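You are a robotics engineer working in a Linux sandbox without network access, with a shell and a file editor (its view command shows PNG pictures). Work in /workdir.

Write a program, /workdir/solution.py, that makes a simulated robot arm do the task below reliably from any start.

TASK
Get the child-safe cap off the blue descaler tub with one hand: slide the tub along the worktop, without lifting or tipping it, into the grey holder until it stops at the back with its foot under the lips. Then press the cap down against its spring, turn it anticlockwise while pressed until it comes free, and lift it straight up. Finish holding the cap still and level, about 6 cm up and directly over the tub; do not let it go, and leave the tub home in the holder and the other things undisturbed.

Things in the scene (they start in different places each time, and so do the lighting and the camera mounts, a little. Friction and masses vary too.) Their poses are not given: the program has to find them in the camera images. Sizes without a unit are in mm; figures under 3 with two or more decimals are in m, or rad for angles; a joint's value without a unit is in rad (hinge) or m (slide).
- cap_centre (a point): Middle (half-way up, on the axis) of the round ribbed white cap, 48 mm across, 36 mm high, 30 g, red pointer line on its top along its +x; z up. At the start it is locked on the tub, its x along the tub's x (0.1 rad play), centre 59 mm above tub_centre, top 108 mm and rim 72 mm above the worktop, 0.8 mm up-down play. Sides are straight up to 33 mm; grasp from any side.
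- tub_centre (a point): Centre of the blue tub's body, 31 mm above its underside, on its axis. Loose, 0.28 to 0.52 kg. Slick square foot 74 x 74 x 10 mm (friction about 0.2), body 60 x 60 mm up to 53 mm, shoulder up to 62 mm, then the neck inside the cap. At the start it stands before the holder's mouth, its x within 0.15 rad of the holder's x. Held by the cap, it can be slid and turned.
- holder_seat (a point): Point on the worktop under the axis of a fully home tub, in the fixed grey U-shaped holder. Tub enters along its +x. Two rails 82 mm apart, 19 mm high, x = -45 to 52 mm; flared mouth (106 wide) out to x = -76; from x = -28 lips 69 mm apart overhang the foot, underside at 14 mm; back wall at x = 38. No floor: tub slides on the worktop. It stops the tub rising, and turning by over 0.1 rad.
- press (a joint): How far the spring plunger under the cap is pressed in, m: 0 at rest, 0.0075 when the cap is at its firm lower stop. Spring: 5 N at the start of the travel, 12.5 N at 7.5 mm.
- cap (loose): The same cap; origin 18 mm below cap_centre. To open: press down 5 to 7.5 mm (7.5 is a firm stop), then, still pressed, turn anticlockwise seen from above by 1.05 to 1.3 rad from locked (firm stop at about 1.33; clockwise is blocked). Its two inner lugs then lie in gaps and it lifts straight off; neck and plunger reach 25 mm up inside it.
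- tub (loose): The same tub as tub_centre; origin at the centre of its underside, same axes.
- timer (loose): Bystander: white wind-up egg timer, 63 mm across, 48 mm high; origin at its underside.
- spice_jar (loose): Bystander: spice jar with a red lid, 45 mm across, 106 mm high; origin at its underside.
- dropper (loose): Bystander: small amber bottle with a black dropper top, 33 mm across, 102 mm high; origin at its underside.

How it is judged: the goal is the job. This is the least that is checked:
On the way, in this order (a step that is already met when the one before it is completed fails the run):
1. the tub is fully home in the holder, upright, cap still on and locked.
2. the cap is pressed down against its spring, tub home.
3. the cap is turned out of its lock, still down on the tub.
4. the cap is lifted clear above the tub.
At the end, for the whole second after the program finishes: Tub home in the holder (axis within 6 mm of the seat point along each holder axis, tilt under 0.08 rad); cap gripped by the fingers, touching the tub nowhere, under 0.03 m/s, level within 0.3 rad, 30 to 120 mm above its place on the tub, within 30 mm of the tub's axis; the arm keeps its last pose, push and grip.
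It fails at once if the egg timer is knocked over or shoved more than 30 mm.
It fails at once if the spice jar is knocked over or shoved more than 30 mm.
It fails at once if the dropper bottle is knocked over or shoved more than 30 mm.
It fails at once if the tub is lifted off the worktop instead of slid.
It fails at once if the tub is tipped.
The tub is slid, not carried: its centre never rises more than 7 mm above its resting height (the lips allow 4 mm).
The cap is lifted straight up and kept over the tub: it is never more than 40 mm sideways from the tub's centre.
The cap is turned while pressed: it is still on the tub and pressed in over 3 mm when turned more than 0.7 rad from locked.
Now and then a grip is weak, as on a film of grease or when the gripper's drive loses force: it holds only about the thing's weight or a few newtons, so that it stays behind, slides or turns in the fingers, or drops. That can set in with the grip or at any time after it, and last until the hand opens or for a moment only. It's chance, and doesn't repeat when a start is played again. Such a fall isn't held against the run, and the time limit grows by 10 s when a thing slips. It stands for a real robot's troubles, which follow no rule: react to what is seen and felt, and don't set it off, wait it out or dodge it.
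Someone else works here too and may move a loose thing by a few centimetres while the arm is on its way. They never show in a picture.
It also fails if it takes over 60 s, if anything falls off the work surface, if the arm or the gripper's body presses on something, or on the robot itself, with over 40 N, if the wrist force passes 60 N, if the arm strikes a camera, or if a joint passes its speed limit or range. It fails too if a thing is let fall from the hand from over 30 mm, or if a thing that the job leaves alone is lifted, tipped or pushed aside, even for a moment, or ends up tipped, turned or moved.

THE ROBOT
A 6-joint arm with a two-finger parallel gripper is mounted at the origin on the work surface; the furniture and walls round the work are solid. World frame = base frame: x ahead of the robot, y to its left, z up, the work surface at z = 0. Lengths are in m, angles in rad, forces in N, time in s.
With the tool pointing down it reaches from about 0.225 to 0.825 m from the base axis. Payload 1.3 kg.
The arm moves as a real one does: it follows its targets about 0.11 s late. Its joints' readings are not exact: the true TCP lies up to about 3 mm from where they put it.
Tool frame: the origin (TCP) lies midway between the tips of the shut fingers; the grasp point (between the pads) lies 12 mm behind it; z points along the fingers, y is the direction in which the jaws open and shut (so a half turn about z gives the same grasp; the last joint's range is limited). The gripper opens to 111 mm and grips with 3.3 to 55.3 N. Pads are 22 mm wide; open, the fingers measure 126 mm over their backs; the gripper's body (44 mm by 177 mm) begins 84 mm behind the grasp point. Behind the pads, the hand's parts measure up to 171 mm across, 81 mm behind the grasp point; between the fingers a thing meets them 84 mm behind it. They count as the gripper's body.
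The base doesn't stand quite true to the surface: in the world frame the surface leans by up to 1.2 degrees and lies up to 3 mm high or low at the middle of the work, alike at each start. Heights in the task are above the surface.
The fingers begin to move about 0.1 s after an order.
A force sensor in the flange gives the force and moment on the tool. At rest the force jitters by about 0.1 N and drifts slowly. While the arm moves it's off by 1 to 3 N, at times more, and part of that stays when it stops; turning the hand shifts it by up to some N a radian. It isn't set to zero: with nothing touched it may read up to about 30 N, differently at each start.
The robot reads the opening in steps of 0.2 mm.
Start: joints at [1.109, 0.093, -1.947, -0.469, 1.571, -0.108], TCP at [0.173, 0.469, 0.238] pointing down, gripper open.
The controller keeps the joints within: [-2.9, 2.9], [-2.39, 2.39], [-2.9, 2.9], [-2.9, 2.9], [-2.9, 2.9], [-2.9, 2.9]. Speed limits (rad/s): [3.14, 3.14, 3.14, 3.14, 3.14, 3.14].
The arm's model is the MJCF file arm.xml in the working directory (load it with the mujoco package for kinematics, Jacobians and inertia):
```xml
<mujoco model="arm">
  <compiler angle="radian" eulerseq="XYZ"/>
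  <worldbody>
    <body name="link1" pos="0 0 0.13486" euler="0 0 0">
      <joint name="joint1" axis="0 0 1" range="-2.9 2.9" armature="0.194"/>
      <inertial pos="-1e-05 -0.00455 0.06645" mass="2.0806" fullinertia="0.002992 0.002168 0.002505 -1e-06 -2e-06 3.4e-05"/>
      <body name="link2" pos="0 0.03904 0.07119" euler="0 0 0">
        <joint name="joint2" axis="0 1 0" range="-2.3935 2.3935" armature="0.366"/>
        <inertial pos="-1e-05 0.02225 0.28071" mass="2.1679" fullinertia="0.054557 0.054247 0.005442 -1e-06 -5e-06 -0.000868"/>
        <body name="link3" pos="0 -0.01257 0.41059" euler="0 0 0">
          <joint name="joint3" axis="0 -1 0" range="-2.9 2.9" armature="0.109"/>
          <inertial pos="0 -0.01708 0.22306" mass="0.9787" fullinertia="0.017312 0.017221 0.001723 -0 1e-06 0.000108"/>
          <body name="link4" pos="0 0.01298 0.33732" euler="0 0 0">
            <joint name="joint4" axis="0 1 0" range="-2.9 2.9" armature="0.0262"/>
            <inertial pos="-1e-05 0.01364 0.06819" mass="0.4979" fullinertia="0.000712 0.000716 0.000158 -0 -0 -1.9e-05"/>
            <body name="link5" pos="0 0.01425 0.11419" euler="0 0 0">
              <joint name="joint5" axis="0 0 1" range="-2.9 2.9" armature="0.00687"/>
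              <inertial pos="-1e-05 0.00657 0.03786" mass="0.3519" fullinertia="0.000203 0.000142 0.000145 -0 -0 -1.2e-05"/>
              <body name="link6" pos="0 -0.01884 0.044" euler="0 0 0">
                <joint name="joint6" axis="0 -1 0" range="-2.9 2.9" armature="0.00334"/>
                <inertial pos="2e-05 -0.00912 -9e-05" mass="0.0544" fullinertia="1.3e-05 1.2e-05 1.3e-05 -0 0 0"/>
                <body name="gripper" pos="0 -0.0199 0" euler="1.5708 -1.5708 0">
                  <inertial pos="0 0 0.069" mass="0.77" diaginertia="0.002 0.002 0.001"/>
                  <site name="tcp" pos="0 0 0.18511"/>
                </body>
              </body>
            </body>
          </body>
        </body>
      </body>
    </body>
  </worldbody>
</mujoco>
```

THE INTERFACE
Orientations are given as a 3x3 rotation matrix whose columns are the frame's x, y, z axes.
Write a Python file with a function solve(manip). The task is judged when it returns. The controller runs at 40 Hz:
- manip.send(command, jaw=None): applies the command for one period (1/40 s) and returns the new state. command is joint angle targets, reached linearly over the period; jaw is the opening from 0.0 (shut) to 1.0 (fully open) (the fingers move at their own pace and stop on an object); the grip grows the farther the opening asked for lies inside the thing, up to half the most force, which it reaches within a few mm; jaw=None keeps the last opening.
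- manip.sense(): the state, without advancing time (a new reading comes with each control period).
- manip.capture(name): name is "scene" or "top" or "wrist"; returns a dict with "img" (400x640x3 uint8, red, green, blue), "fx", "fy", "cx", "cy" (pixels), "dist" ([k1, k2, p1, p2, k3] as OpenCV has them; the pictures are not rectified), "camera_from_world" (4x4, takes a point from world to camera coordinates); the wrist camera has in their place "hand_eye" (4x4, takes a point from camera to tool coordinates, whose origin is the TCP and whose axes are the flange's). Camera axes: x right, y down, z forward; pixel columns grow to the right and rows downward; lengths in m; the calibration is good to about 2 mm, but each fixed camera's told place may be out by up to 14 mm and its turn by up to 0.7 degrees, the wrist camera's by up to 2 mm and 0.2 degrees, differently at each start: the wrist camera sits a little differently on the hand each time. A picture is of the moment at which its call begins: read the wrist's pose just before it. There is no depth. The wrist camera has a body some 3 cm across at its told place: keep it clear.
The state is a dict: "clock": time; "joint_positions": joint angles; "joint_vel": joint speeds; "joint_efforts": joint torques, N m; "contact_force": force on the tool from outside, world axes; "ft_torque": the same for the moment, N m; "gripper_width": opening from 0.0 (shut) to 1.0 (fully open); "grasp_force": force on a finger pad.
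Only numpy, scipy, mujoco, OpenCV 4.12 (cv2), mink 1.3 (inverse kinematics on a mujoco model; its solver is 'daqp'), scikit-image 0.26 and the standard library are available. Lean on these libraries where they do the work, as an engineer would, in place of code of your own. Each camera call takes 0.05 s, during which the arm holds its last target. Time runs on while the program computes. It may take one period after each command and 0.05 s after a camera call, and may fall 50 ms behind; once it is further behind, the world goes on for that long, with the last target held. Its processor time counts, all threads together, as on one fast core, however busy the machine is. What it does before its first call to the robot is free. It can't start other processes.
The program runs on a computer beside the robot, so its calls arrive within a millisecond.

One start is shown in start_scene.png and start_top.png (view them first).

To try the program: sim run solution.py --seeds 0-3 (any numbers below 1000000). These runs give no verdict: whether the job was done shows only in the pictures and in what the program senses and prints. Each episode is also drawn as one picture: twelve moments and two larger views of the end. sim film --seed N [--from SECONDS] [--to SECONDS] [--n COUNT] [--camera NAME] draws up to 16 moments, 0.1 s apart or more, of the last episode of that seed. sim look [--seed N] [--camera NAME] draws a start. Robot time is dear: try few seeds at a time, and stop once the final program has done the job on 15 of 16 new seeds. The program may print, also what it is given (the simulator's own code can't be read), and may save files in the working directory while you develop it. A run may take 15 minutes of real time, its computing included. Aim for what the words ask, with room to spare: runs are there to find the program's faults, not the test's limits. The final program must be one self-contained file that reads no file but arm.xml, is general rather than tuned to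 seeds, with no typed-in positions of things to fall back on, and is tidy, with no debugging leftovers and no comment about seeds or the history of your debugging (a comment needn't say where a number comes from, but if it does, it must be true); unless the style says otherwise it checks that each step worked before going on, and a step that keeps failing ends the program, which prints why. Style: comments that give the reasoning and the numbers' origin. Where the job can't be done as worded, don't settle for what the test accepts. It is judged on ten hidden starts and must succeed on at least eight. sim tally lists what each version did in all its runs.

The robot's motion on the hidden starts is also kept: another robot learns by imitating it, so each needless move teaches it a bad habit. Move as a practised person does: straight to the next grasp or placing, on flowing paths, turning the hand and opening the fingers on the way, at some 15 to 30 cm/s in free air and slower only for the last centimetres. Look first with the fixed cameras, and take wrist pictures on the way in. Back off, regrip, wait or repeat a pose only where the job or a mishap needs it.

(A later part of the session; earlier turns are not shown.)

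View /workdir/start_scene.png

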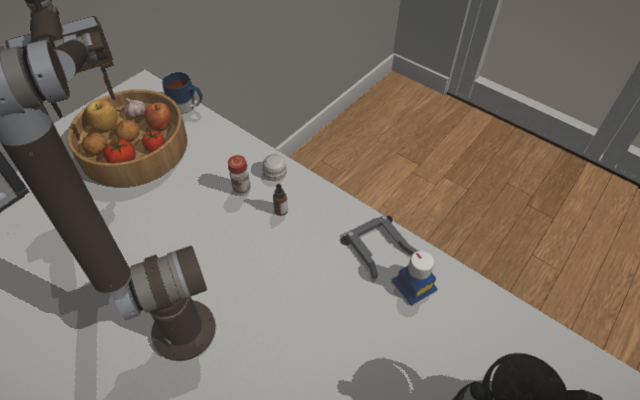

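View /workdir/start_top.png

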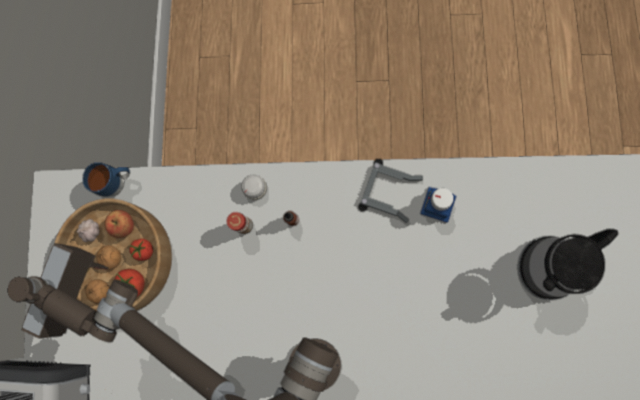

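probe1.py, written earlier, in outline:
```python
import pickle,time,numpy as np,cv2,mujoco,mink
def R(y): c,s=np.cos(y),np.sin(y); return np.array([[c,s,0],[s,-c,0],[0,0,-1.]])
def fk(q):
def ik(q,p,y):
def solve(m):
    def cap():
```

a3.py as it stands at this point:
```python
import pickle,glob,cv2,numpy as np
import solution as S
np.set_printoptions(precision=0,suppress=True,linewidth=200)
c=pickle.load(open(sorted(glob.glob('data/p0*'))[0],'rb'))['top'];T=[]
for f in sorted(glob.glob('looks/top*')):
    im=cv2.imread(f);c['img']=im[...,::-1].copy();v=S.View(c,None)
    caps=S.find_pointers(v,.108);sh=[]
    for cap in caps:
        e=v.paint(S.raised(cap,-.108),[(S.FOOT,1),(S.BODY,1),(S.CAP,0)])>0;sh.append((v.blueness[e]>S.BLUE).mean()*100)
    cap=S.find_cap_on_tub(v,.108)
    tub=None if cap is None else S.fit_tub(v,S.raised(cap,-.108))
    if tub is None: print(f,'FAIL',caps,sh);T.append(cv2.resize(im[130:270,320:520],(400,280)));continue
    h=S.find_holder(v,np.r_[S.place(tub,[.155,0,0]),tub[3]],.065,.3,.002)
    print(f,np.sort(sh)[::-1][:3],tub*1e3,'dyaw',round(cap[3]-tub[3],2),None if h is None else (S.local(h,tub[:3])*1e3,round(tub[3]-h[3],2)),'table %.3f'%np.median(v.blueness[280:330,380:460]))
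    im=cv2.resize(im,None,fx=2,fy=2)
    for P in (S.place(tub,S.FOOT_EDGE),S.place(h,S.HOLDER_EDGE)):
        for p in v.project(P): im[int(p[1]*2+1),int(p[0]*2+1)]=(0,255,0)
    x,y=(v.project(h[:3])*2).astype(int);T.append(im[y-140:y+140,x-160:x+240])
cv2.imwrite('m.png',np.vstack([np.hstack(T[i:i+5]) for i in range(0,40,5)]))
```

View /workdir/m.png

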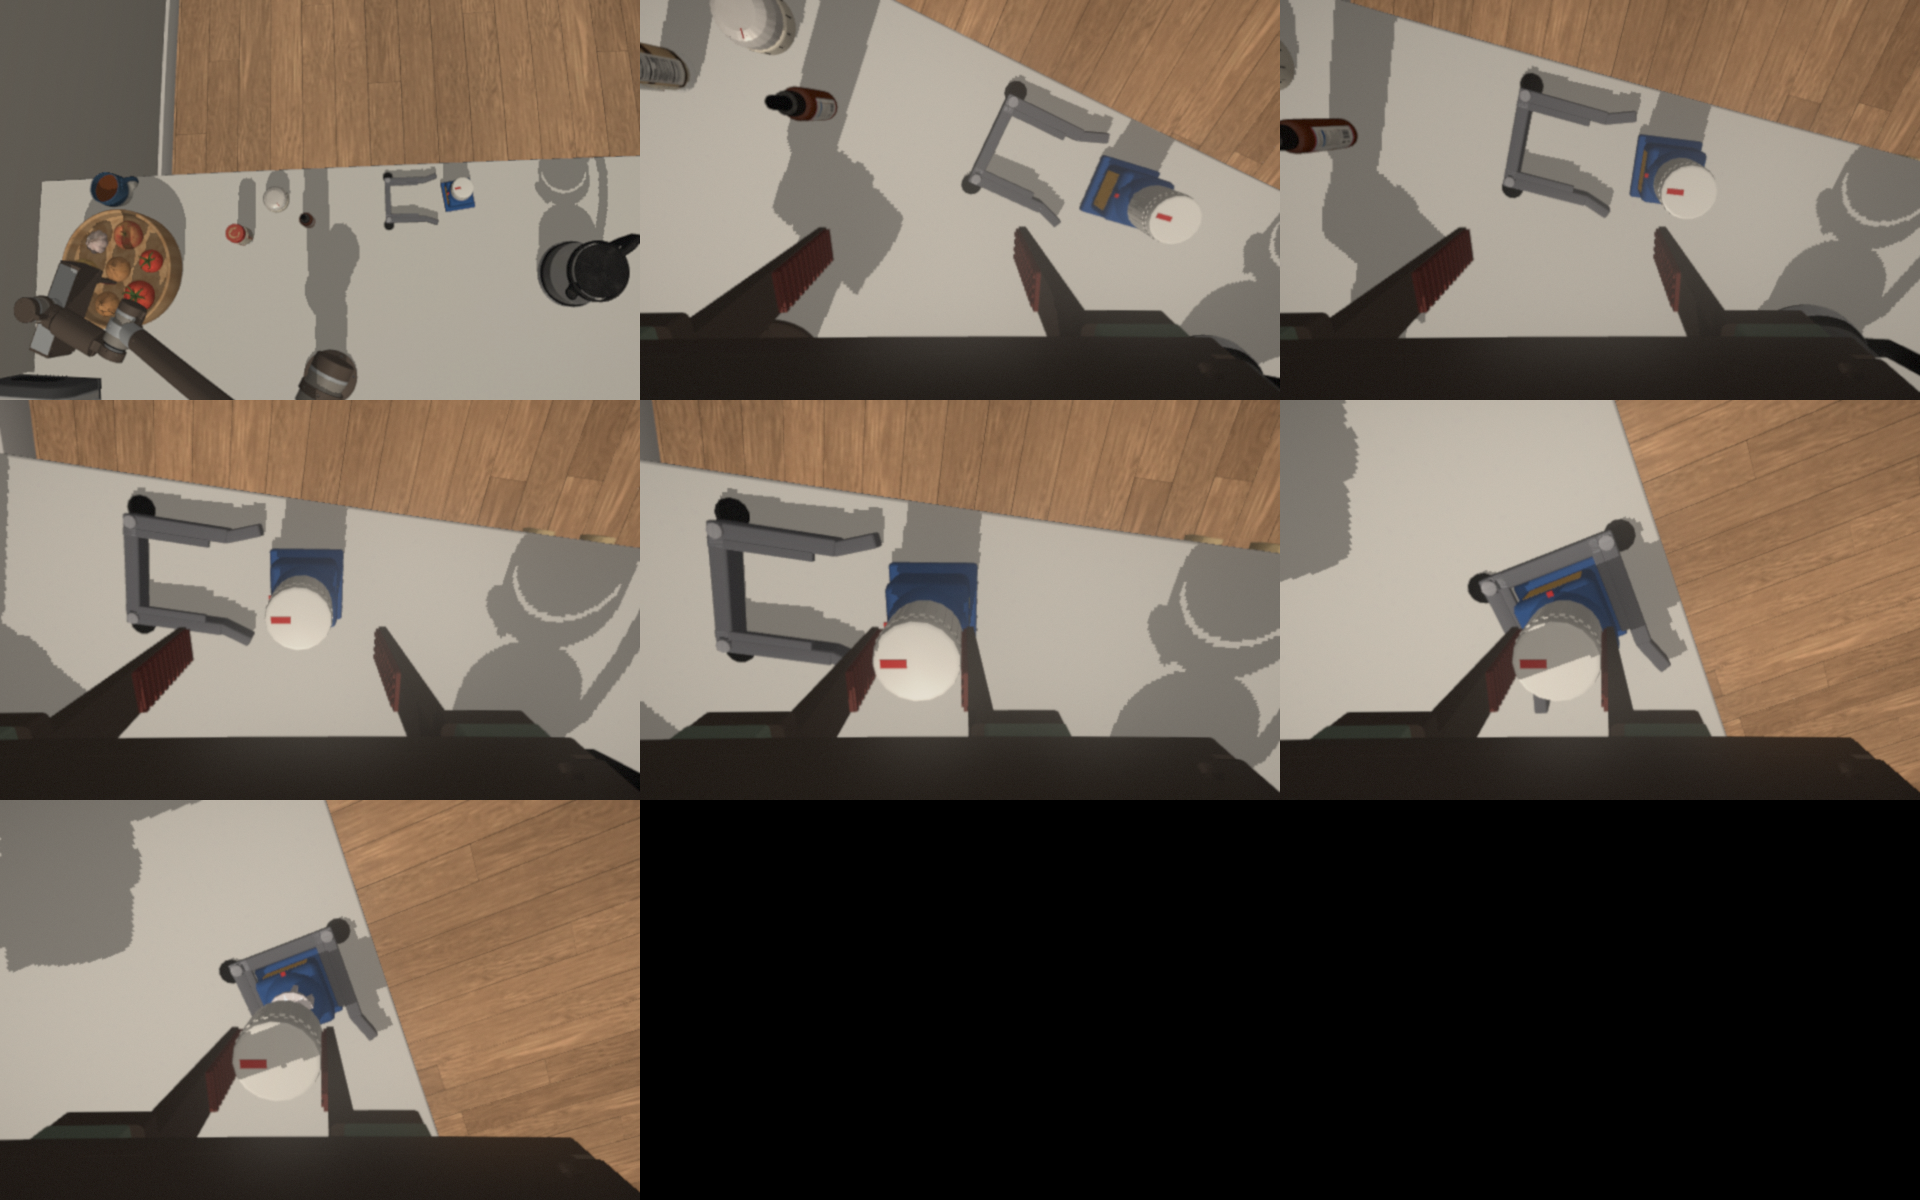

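```bash
cd /workdir; cat > a4.py <<'E'
import pickle,glob,sys,numpy as np,mujoco
from probe1 import fk,M
np.set_printoptions(precision=1,suppress=True,linewidth=200,sign=' ')
d=pickle.load(open(sorted(glob.glob('data/r_*'))[-1],'rb'));L=d['log'];D=mujoco.MjData(M)
Q=np.array([l[1] for l in L])
for i,(p,q,j,s) in enumerate(L):
    if p in sys.argv[1:] and i%2==0:
        qd=Q[i-4]*.6+Q[i-5]*.4
        D.qpos[:]=s['joint_positions'];mujoco.mj_forward(M,D)
        print(p,'%.2f'%s['clock'],'err',(s['joint_positions']-qd)*1e3,'vcmd',(Q[i-4]-Q[i-5])*4e3,'tau',(s['joint_efforts']-D.qfrc_bias)*10,'xyz',(fk(s['joint_positions'])-fk(qd))[:3,3]*1e3)
D.qpos[:]=q;mujoco.mj_forward(M,D);J=np.zeros((3,6));mujoco.mj_jacSite(M,D,J,None,0);print(J*100)
E
python a4.py slide_home press turn lift | awk 'NR<14 || NR>44'; python a3.py | cut -c1-60 | sort -t'[' -k2 | head -5
```

```text
slide_home 4.78 err [-1.4 -0.2  0.2 -0.1  0.8  0.2] vcmd [-0. -0. -0. -0.  0. -0.] tau [ 17.6  65.9 -28.9 -10.    1.1  -1.2] xyz [-0.2 -0.6  0.2]
slide_home 4.83 err [-1.4 -0.2  0.1 -0.4  0.8  0.2] vcmd [-0. -0. -0. -0.  0. -0.] tau [ 19.2  59.  -29.5  -9.4   1.   -0.1] xyz [-0.2 -0.6  0.2]
slide_home 4.88 err [-1.3 -0.1 -0.2 -1.8 -0.7  1.1] vcmd [ 1.5 -1.1 -2.8 -1.7 -0.   3.9] tau [ 20.2  39.8 -32.4  -7.1   0.9   1.2] xyz [-0.3 -0.9  0.2]
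slide_home 4.93 err [-1.   0.6  0.3 -3.5 -4.   3.2] vcmd [ 2.6 -3.  -6.4 -3.4 -0.  13.1] tau [ 19.7   5.8 -39.3  -2.9   1.6   1.2] xyz [-0.3 -1.7  0.3]
slide_home 4.98 err [-1.3  2.2  1.7 -5.9 -6.9  4.5] vcmd [  3.6  -5.2 -10.3  -5.1  -0.   24.5] tau [ 24.7 -44.9 -49.8   3.7   2.9   1.2] xyz [-0.  -2.9  0.4]
slide_home 5.03 err [-2.1  3.8  3.2 -7.6 -7.7  4.3] vcmd [  4.5  -7.4 -14.   -6.7  -0.   35.6] tau [ 33.1 -38.9 -56.6   8.3   3.8   1.4] xyz [ 0.3 -4.   0.3]
slide_home 5.08 err [-2.4  4.3  3.5 -7.  -8.4  3. ] vcmd [  5.7  -9.4 -17.3  -7.9  -0.   44.2] tau [ 34.4 -32.3 -53.6   6.4   4.    1.2] xyz [ 0.1 -4.3  0.1]
slide_home 5.13 err [-2.3  4.8  3.6 -6.5 -8.6  1.6] vcmd [  7.3 -11.2 -19.9  -8.8  -0.   49.2] tau [ 31.2 -35.7 -52.9   5.7   3.8   1.2] xyz [-0.  -4.2 -0.2]
slide_home 5.18 err [-2.3  5.1  3.8 -6.4 -8.6 -0. ] vcmd [  9.3 -12.5 -21.7  -9.2  -0.   50. ] tau [ 33.7 -32.9 -52.9   5.7   3.8   1.3] xyz [ 0.  -4.2 -0.3]
slide_home 5.23 err [-2.4  5.4  3.9 -6.  -9.  -1.3] vcmd [ 11.7 -13.3 -22.8  -9.6  -0.   46.9] tau [ 34.2 -33.4 -51.3   5.    3.8   1.2] xyz [-0.1 -4.3 -0.4]
slide_home 5.28 err [-2.5  5.7  4.2 -5.5 -9.1 -1.9] vcmd [ 14.1 -13.3 -23.   -9.7  -0.   40.3] tau [ 32.9 -32.9 -49.5   4.3   3.9   1.2] xyz [-0.1 -4.3 -0.6]
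slide_home 5.33 err [-2.7  5.9  4.4 -5.1 -9.1 -2.7] vcmd [ 15.2 -12.2 -21.1  -8.8  -0.   30.8] tau [ 32.5 -33.2 -48.9   4.    4.1   1.1] xyz [-0.1 -4.4 -0.7]
slide_home 5.38 err [-2.7  5.7  4.2 -4.4 -9.2 -2.5] vcmd [ 16.2 -11.3 -19.2  -7.9  -0.   22.1] tau [ 33.6 -34.9 -49.7   4.1   6.1   1.2] xyz [-0.3 -4.3 -0.7]
press 6.98 err [-0.7 -5.2 -0.5 -0.8 -4.6  1.5] vcmd [-1.6  6.3 -2.1 -8.4  0.  -1.6] tau [ 24.7  65.8 -27.1  -9.2  10.7  -1.8] xyz [-0.2 -1.5  2.4]
press 7.03 err [ 0.1 -7.1 -0.1 -1.3 -5.2  0.9] vcmd [-1.6  6.9 -2.5 -9.4  0.  -1.6] tau [ 19.4  72.1 -30.3  -6.6  11.9  -1.4] xyz [ 0.4 -1.5  3.4]
press 7.08 err [ 0.5 -8.   0.7 -2.4 -6.   0.6] vcmd [-1.7  6.9 -2.6 -9.5  0.  -1.7] tau [ 13.3  80.9 -35.1  -3.4  13.   -1.3] xyz [ 1.  -1.9  4.3]
press 7.13 err [ 1.6 -7.9  1.6 -3.3 -5.3  0.5] vcmd [-1.8  6.8 -2.8 -9.6  0.  -1.8] tau [  6.7  83.7 -39.2  -1.1  13.   -1.5] xyz [ 1.8 -1.6  4.7]
press 7.18 err [ 2.3 -7.7  1.8 -3.5 -5.   0.5] vcmd [-2.   6.5 -3.2 -9.8  0.  -2. ] tau [ -0.2  84.7 -38.4  -0.6  12.8  -1.5] xyz [ 2.2 -1.3  4.7]
press 7.23 err [ 3.5 -7.9  2.1 -3.8 -5.1  0.4] vcmd [-2.2  6.4 -3.6 -9.9  0.  -2.2] tau [  0.2  89.9 -39.1   0.1  12.9  -1.3] xyz [ 2.6 -1.   4.9]
press 7.28 err [ 3.9 -8.1  2.3 -4.1 -3.7  0.2] vcmd [-2.3  6.4 -3.5 -9.9  0.  -2.3] tau [  0.8  91.1 -39.8   0.8  11.9  -1.2] xyz [ 3.  -0.7  5.1]
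press 7.33 err [ 4.5 -8.4  2.4 -4.5 -2.6  0.3] vcmd [ -2.3   6.3  -3.7 -10.1   0.   -2.3] tau [ -1.2  95.6 -40.5   1.6  11.4  -1.3] xyz [ 3.4 -0.3  5.4]
press 7.38 err [ 5.  -8.8  2.7 -4.9 -1.3  0.5] vcmd [ -2.2   6.2  -4.1 -10.2   0.   -2.2] tau [ -2.5  97.8 -41.6   2.5  10.5  -1.3] xyz [ 3.9 -0.   5.7]
press 7.43 err [ 5.4 -9.4  3.1 -5.   0.   0.6] vcmd [ -2.1   6.1  -4.2 -10.3   0.   -2.1] tau [ -3.6  99.1 -42.9   3.7   9.5  -1.5] xyz [ 4.4  0.2  6.1]
press 7.48 err [  5.8 -10.3   3.6  -5.1   1.2   0.7] vcmd [-1.9  2.2 -3.4 -5.6  0.  -1.9] tau [ -5.  104.  -44.3   5.2   8.9  -1.4] xyz [ 5.   0.4  6.7]
turn 7.53 err [  6.3 -10.9   3.8  -6.5   2.3   0.9] vcmd [-1.7  2.2 -3.5 -5.7  0.  -1.7] tau [ -7.2 114.9 -45.9   7.4   8.4  -1.5] xyz [ 5.6  0.5  7.3]
turn 7.58 err [  6.6 -11.6   4.4  -7.2   3.7   0.8] vcmd [-1.6  2.2 -3.5 -5.7  0.  -1.6] tau [ -7.8 115.9 -49.    9.    7.4  -1.5] xyz [ 6.3  0.6  7.9]
turn 7.63 err [  6.8 -11.9   5.1  -7.5   4.8   0.2] vcmd [-1.4 -1.7 -3.3 -1.5  0.  -1.7] tau [ -8.7 105.8 -52.1  10.5   6.8  -1.6] xyz [ 6.9  0.7  8.3]
turn 7.68 err [  7.1 -11.    5.9  -8.8   6.   -1.5] vcmd [-1.5 -1.9 -3.6 -1.7  0.  -7.1] tau [ -9.1  94.2 -55.3  12.4   6.   -1.8] xyz [ 7.6  0.7  8.3]
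turn 7.73 err [  7.3 -10.    6.8  -9.9   7.1  -3.9] vcmd [ -1.4  -1.7  -3.3  -1.5   0.  -17.8] tau [ -9.6  85.5 -58.4  14.    5.4  -1.7] xyz [ 8.2  0.7  8.4]
turn 7.78 err [  7.5  -9.3   7.6 -10.6   8.   -5.4] vcmd [ -1.1  -1.4  -2.6  -1.2   0.  -32.4] tau [-10.2  79.5 -60.7  14.9   4.8  -2. ] xyz [ 8.8  0.7  8.4]
turn 7.83 err [  7.7  -8.6   7.8 -11.9   8.5  -7.3] vcmd [ -0.8  -1.   -1.9  -0.9   0.  -49.8] tau [-10.7  76.2 -60.1  15.    4.5  -1.9] xyz [ 9.2  0.7  8.4]
turn 7.88 err [  7.8  -8.3   8.  -12.8   8.9  -8.3] vcmd [ -0.6  -0.6  -1.1  -0.5   0.  -68.8] tau [-10.9  74.4 -60.2  14.9   4.4  -1.9] xyz [ 9.4  0.7  8.4]
turn 7.93 err [  7.9  -8.1   7.9 -13.5   8.9  -9. ] vcmd [ -0.5  -0.3  -0.6  -0.3   0.  -88.2] tau [-11.2  73.2 -60.1  14.9   4.4  -2. ] xyz [ 9.5  0.7  8.4]
turn 7.98 err [  7.9  -7.9   7.8 -14.2   8.9  -9.4] vcmd [  -0.4   -0.3   -0.5   -0.2    0.  -107.1] tau [-11.1  71.7 -60.   14.9   4.4  -2. ] xyz [ 9.6  0.7  8.4]
turn 8.03 err [  7.9  -7.8   7.8 -14.8   8.9  -9.3] vcmd [  -0.4   -0.3   -0.5   -0.2    0.  -124.5] tau [-11.2  69.9 -60.1  15.    4.3  -2. ] xyz [ 9.7  0.6  8.4]
turn 8.08 err [  7.9  -7.6   7.8 -15.4   9.1  -8.8] vcmd [  -0.4   -0.3   -0.6   -0.3    0.  -139.8] tau [-11.4  68.4 -60.3  15.    4.3  -1.9] xyz [ 9.8  0.6  8.4]
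turn 8.13 err [  8.   -7.5   7.8 -15.8   9.5  -8. ] vcmd [  -0.4   -0.3   -0.6   -0.3    0.  -152.3] tau [-11.7  66.9 -60.3  15.    3.9  -1.9] xyz [ 9.9  0.7  8.5]
turn 8.18 err [  8.   -7.4   7.8 -16.1   9.4  -6.3] vcmd [  -0.3   -0.2   -0.5   -0.2    0.  -161.5] tau [-11.7  65.8 -60.2  15.    3.8  -2. ] xyz [ 10.    0.7   8.5]
turn 8.23 err [  8.   -7.2   7.8 -16.5   9.3  -4.8] vcmd [  -0.3   -0.2   -0.4   -0.2    0.  -167.2] tau [-11.1  65.  -60.1  14.9   3.9  -1.9] xyz [ 10.    0.6   8.5]
turn 8.28 err [  8.   -7.1   7.8 -17.    9.3  -3.3] vcmd [  -0.2   -0.1   -0.3   -0.1    0.  -169. ] tau [-11.   63.8 -60.2  15.1   3.9  -1.8] xyz [ 10.1   0.5   8.5]
turn 8.33 err [  8.   -7.    7.8 -17.4   9.6  -1.7] vcmd [  -0.2   -0.2   -0.4   -0.2    0.  -167.1] tau [-11.6  62.6 -60.4  15.    3.8  -1.8] xyz [ 10.2   0.5   8.5]
turn 8.38 err [  8.1  -6.9   7.8 -17.6   9.6   0.5] vcmd [  -0.3   -0.2   -0.4   -0.2    0.  -161.5] tau [-12.2  62.  -60.4  15.1   3.8  -1.8] xyz [ 10.2   0.6   8.5]
turn 8.43 err [  8.   -6.8   7.8 -17.9   9.4   2.5] vcmd [  -0.2   -0.1   -0.2   -0.1    0.  -152.1] tau [-11.2  61.5 -60.4  14.9   4.   -1.9] xyz [ 10.2   0.5   8.5]
turn 8.48 err [  8.   -6.8   7.8 -18.2   9.2   4.1] vcmd [  -0.1   -0.1   -0.1   -0.1    0.  -139.6] tau [-11.   61.  -60.5  15.    3.9  -1.6] xyz [ 10.3   0.4   8.5]
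turn 8.53 err [  8.   -6.7   7.8 -18.5   9.3   5.6] vcmd [  -0.1   -0.1   -0.2   -0.1    0.  -124.2] tau [-11.2  60.6 -60.5  15.    3.7  -1.8] xyz [ 10.3   0.4   8.6]
turn 8.58 err [  8.   -6.7   7.9 -18.6   9.6   6.9] vcmd [  -0.1   -0.1   -0.2   -0.1    0.  -106.8] tau [-11.7  60.2 -60.5  15.    3.8  -1.6] xyz [ 10.4   0.4   8.6]
turn 8.63 err [  8.1  -6.6   7.9 -18.6   9.7   8.2] vcmd [ -0.2  -0.   -0.1  -0.    0.  -87.9] tau [-12.1  60.5 -60.5  15.    3.8  -1.6] xyz [ 10.4   0.5   8.6]
turn 8.68 err [  8.1  -6.6   7.8 -18.6   9.7   9.3] vcmd [ -0.1   0.    0.    0.    0.  -68.3] tau [-11.8  60.4 -60.3  15.    3.8  -1.9] xyz [ 10.4   0.5   8.6]
turn 8.73 err [  8.1  -6.6   7.8 -18.7   9.5   9.8] vcmd [ -0.   0.   0.   0.   0. -49.] tau [-11.5  60.6 -60.4  14.9   3.8  -2.1] xyz [ 10.4   0.4   8.6]
turn 8.78 err [  8.1  -6.6   7.8 -18.7   9.4   9.5] vcmd [ -0.   -0.   -0.   -0.    0.  -31.3] tau [-11.5  60.4 -60.4  14.9   3.9  -1.9] xyz [ 10.4   0.4   8.6]
turn 8.83 err [  8.1  -6.6   7.8 -18.8   9.4   8.3] vcmd [ -0.   -0.   -0.   -0.    0.  -16.4] tau [-11.4  60.3 -60.5  14.9   3.9  -1.9] xyz [ 10.4   0.4   8.6]
lift 8.93 err [  8.   -6.6   7.8 -18.8   9.4   3.3] vcmd [-0.  -0.  -0.  -0.   0.  -5.5] tau [-11.3  60.  -60.7  15.    3.9  -1.8] xyz [ 10.4   0.3   8.6]
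lift 8.98 err [  8.   -6.6   7.8 -18.8   9.4   3. ] vcmd [-0.  -0.  -0.1 -0.   0.  -0.3] tau [-11.3  59.3 -60.3  15.1   3.9  -1.9] xyz [ 10.4   0.3   8.6]
lift 9.03 err [  8.   -6.6   7.8 -18.8   9.3   2.5] vcmd [-0.  -0.1  0.   0.1  0.  -0. ] tau [-10.1  54.3 -57.7  16.9   4.   -1.9] xyz [ 10.4   0.3   8.6]
lift 9.08 err [  8.   -6.4   7.6 -19.3   9.4   2.3] vcmd [ 0.3 -0.8  1.   1.8 -0.   0.3] tau [ -6.6  40.3 -50.3  22.8   3.9  -1.8] xyz [ 10.3   0.4   8.5]
lift 9.13 err [  7.7  -5.6   6.6 -21.    9.4   2. ] vcmd [ 0.9 -2.2  3.   5.2 -0.   0.9] tau [  0.   14.4 -35.7  27.1   3.9  -1.5] xyz [ 10.1   0.4   8.1]
lift 9.18 err [  6.9  -4.3   5.2 -22.5   9.5   1.2] vcmd [ 1.8 -4.2  5.7  9.9 -0.   1.8] tau [ 10.2   4.5 -28.4  28.9   3.8  -0.3] xyz [ 9.5  0.4  7.3]
lift 9.23 err [  5.7  -3.    4.3 -21.1   9.5   0.4] vcmd [ 2.8 -6.5  8.9 15.4 -0.   2.8] tau [ 23.4  -9.4 -24.7  26.7   3.9   0.7] xyz [ 8.4  0.4  6.2]
lift 9.28 err [  4.2  -2.3   3.6 -17.1   9.1   0.4] vcmd [ 3.8 -8.8 12.5 21.3 -0.   3.8] tau [ 27.8  -7.7 -22.4  26.4   3.9   0.8] xyz [ 7.   0.4  5. ]
lift 9.33 err [ 3.  -1.4  3.7 -9.2  7.2  0.5] vcmd [  4.7 -10.7  16.7  27.3  -0.    4.7] tau [ 31.3 -14.6 -23.8  25.2   3.9   0.8] xyz [ 4.9  0.5  3.3]
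lift 9.38 err [ 1.6 -0.6  0.7 -6.8  4.5 -0.1] vcmd [  5.7 -12.2  20.7  32.9  -0.    5.7] tau [ 34.2 -29.6  -6.1  19.7   4.8   0.9] xyz [ 2.5  0.5  1.6]
lift 9.43 err [-0.7 -0.7 -4.3 -6.7  3.4 -1.5] vcmd [  5.  -15.4  21.   36.4  -0.    5. ] tau [ 36.7 -43.9   1.1  17.5   5.4   0.7] xyz [-0.3  0.7 -0. ]
lift 9.48 err [-0.8  1.5 -5.7 -4.2  7.6 -1.5] vcmd [ -0.8 -24.6  10.4  35.    0.   -0.8] tau [ 33.  -64.7  11.9  13.    5.2   1. ] xyz [-1.1  2.2 -1.9]
lift 9.53 err [ 1.   4.1 -8.1 -2.1 10.  -1.3] vcmd [ -1.  -26.5  11.3  37.8   0.   -1. ] tau [ 20.4 -77.6  28.6  10.    3.3   0.9] xyz [-2.2  4.5 -4.3]
lift 9.58 err [ 1.4  5.1 -8.5 -2.8  9.9 -0.9] vcmd [ -1.3 -27.4  12.5  40.    0.   -1.3] tau [ 21.5 -70.7  21.9  11.5   3.3   0.4] xyz [-2.2  4.7 -4.8]
lift 9.63 err [ 1.8  5.4 -8.2 -3.6  9.1 -0.4] vcmd [ -0.8 -27.6  13.5  41.1   0.   -0.8] tau [ 20.8 -64.1  18.7  12.3   3.3   0.1] xyz [-1.9  4.5 -4.8]
lift 9.68 err [ 2.1  5.6 -8.5 -3.4 10.6 -0.3] vcmd [ -0.3 -27.3  13.9  41.2   0.   -0.3] tau [ 20.3 -62.7  21.2  11.    3.3  -0.3] xyz [-1.8  5.  -5.1]
lift 9.73 err [ 3.4  5.8 -9.8 -3.  17.5 -0.2] vcmd [ -0.3 -26.2  14.2  40.4   0.   -0.3] tau [ 19.3 -63.1  29.4   9.2   1.   -0.5] xyz [-1.3  7.2 -5.7]
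lift 9.78 err [  4.9   6.  -10.6  -3.4  18.4   0. ] vcmd [ -0.4 -24.6  14.   38.6   0.   -0.4] tau [ 19.4 -62.2  28.8   9.5   0.9  -0.7] xyz [-1.2  8.2 -6.1]
lift 9.83 err [  5.3   6.  -10.8  -4.2  18.3   0.1] vcmd [ -0.  -22.9  12.9  35.8   0.   -0. ] tau [ 19.7 -59.   26.6   9.9   1.   -0.9] xyz [-0.9  8.2 -6.1]
lift 9.88 err [  5.2   6.2 -10.8  -4.7  16.5   0.1] vcmd [  0.  -20.5  11.9  32.4  -0.    0. ] tau [ 19.8 -58.5  26.1  10.    0.9  -0.9] xyz [-1.1  7.8 -6.1]
lift 9.93 err [  5.1   6.2 -10.9  -4.6  13.8   0.1] vcmd [  0.  -17.6  10.7  28.4  -0.    0. ] tau [ 16.4 -59.   28.7   9.5  -0.9  -0.8] xyz [-1.4  7.2 -6.2]
lift 9.98 err [  4.9   5.9 -10.1  -4.1  12.8   0.1] vcmd [  0.  -14.7   9.2  23.9  -0.    0. ] tau [ 10.8 -61.3  29.5   9.3  -1.2  -0.8] xyz [-1.2  6.7 -5.9]
lift 10.03 err [ 4.8  5.1 -8.4 -4.   9.4  0.1] vcmd [  0.  -11.6   7.5  19.1  -0.    0. ] tau [  5.2 -56.9  26.9  10.   -1.1  -1. ] xyz [-0.9  5.6 -4.9]
lift 10.08 err [ 4.7  4.2 -6.5 -3.8  7.6  0.1] vcmd [ 0.  -8.6  5.7 14.4 -0.   0. ] tau [ -0.2 -55.8  25.1  10.1  -1.1  -1. ] xyz [-0.3  4.7 -3.9]
lift 10.13 err [ 4.7  3.3 -5.2 -3.4  6.3  0.1] vcmd [ 0.  -5.9  3.9  9.8 -0.   0. ] tau [ -5.7 -56.   25.8  10.2  -1.1  -1. ] xyz [ 0.   4.2 -3. ]
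lift 10.18 err [ 4.7  2.7 -4.1 -2.8  5.   0.1] vcmd [ 0.  -3.4  2.3  5.8 -0.   0. ] tau [-11.2 -57.   26.5   9.9  -1.2  -1.1] xyz [ 0.2  3.7 -2.4]
lift 10.23 err [ 4.7  2.1 -3.3 -2.2  4.   0.1] vcmd [ 0.  -1.5  1.   2.5 -0.   0. ] tau [-16.6 -58.3  27.1   9.9  -1.1  -1.1] xyz [ 0.4  3.4 -1.9]
lift 10.28 err [ 4.7  1.5 -2.6 -1.4  3.3  0.1] vcmd [ 0.  -0.3  0.2  0.5 -0.   0. ] tau [-16.5 -59.5  28.    9.7  -1.2  -1.4] xyz [ 0.5  3.1 -1.5]
lift 10.33 err [ 4.2  1.1 -2.  -0.8  3.   0.1] vcmd [ 0. -0.  0.  0. -0.  0.] tau [-16.4 -60.6  28.7   9.6  -1.3  -1.3] xyz [ 0.5  2.8 -1.2]
lift 10.38 err [ 3.5  0.8 -1.6 -0.4  1.9  0.1] vcmd [ 0.  0.  0.  0. -0.  0.] tau [-15.7 -61.3  28.8   9.5  -1.2  -1.3] xyz [ 0.3  2.2 -0.9]
lift 10.43 err [ 2.8  0.6 -1.2 -0.3  1.7  0.1] vcmd [ 0.  0.  0.  0. -0.  0.] tau [-15.9 -61.4  28.8   9.5  -1.1  -1.3] xyz [ 0.3  1.8 -0.7]
[[ 19.5  -5.1  39.6 -19.1  11.6   0. ]
 [ 42.3   3.1 -24.2  11.6  19.1   0. ]
 [ -0.  -46.2  39.5 -15.8   0.   -0. ]]
looks/top_124.png [69. 30.  0.] [ 282. -216.    0. 1121.] dy
looks/top_112.png [70. 26.  0.] [ 243. -189.    0.  674.] dy
looks/top_107.png [70. 33.  0.] [ 293. -265.    0. 1260.] dy
looks/top_109.png [71. 31.  0.] [ 292. -203.    0.  972.] dy
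looks/top_116.png [71. 32.  0.] [ 391. -198.    0. 1690.] dy
```

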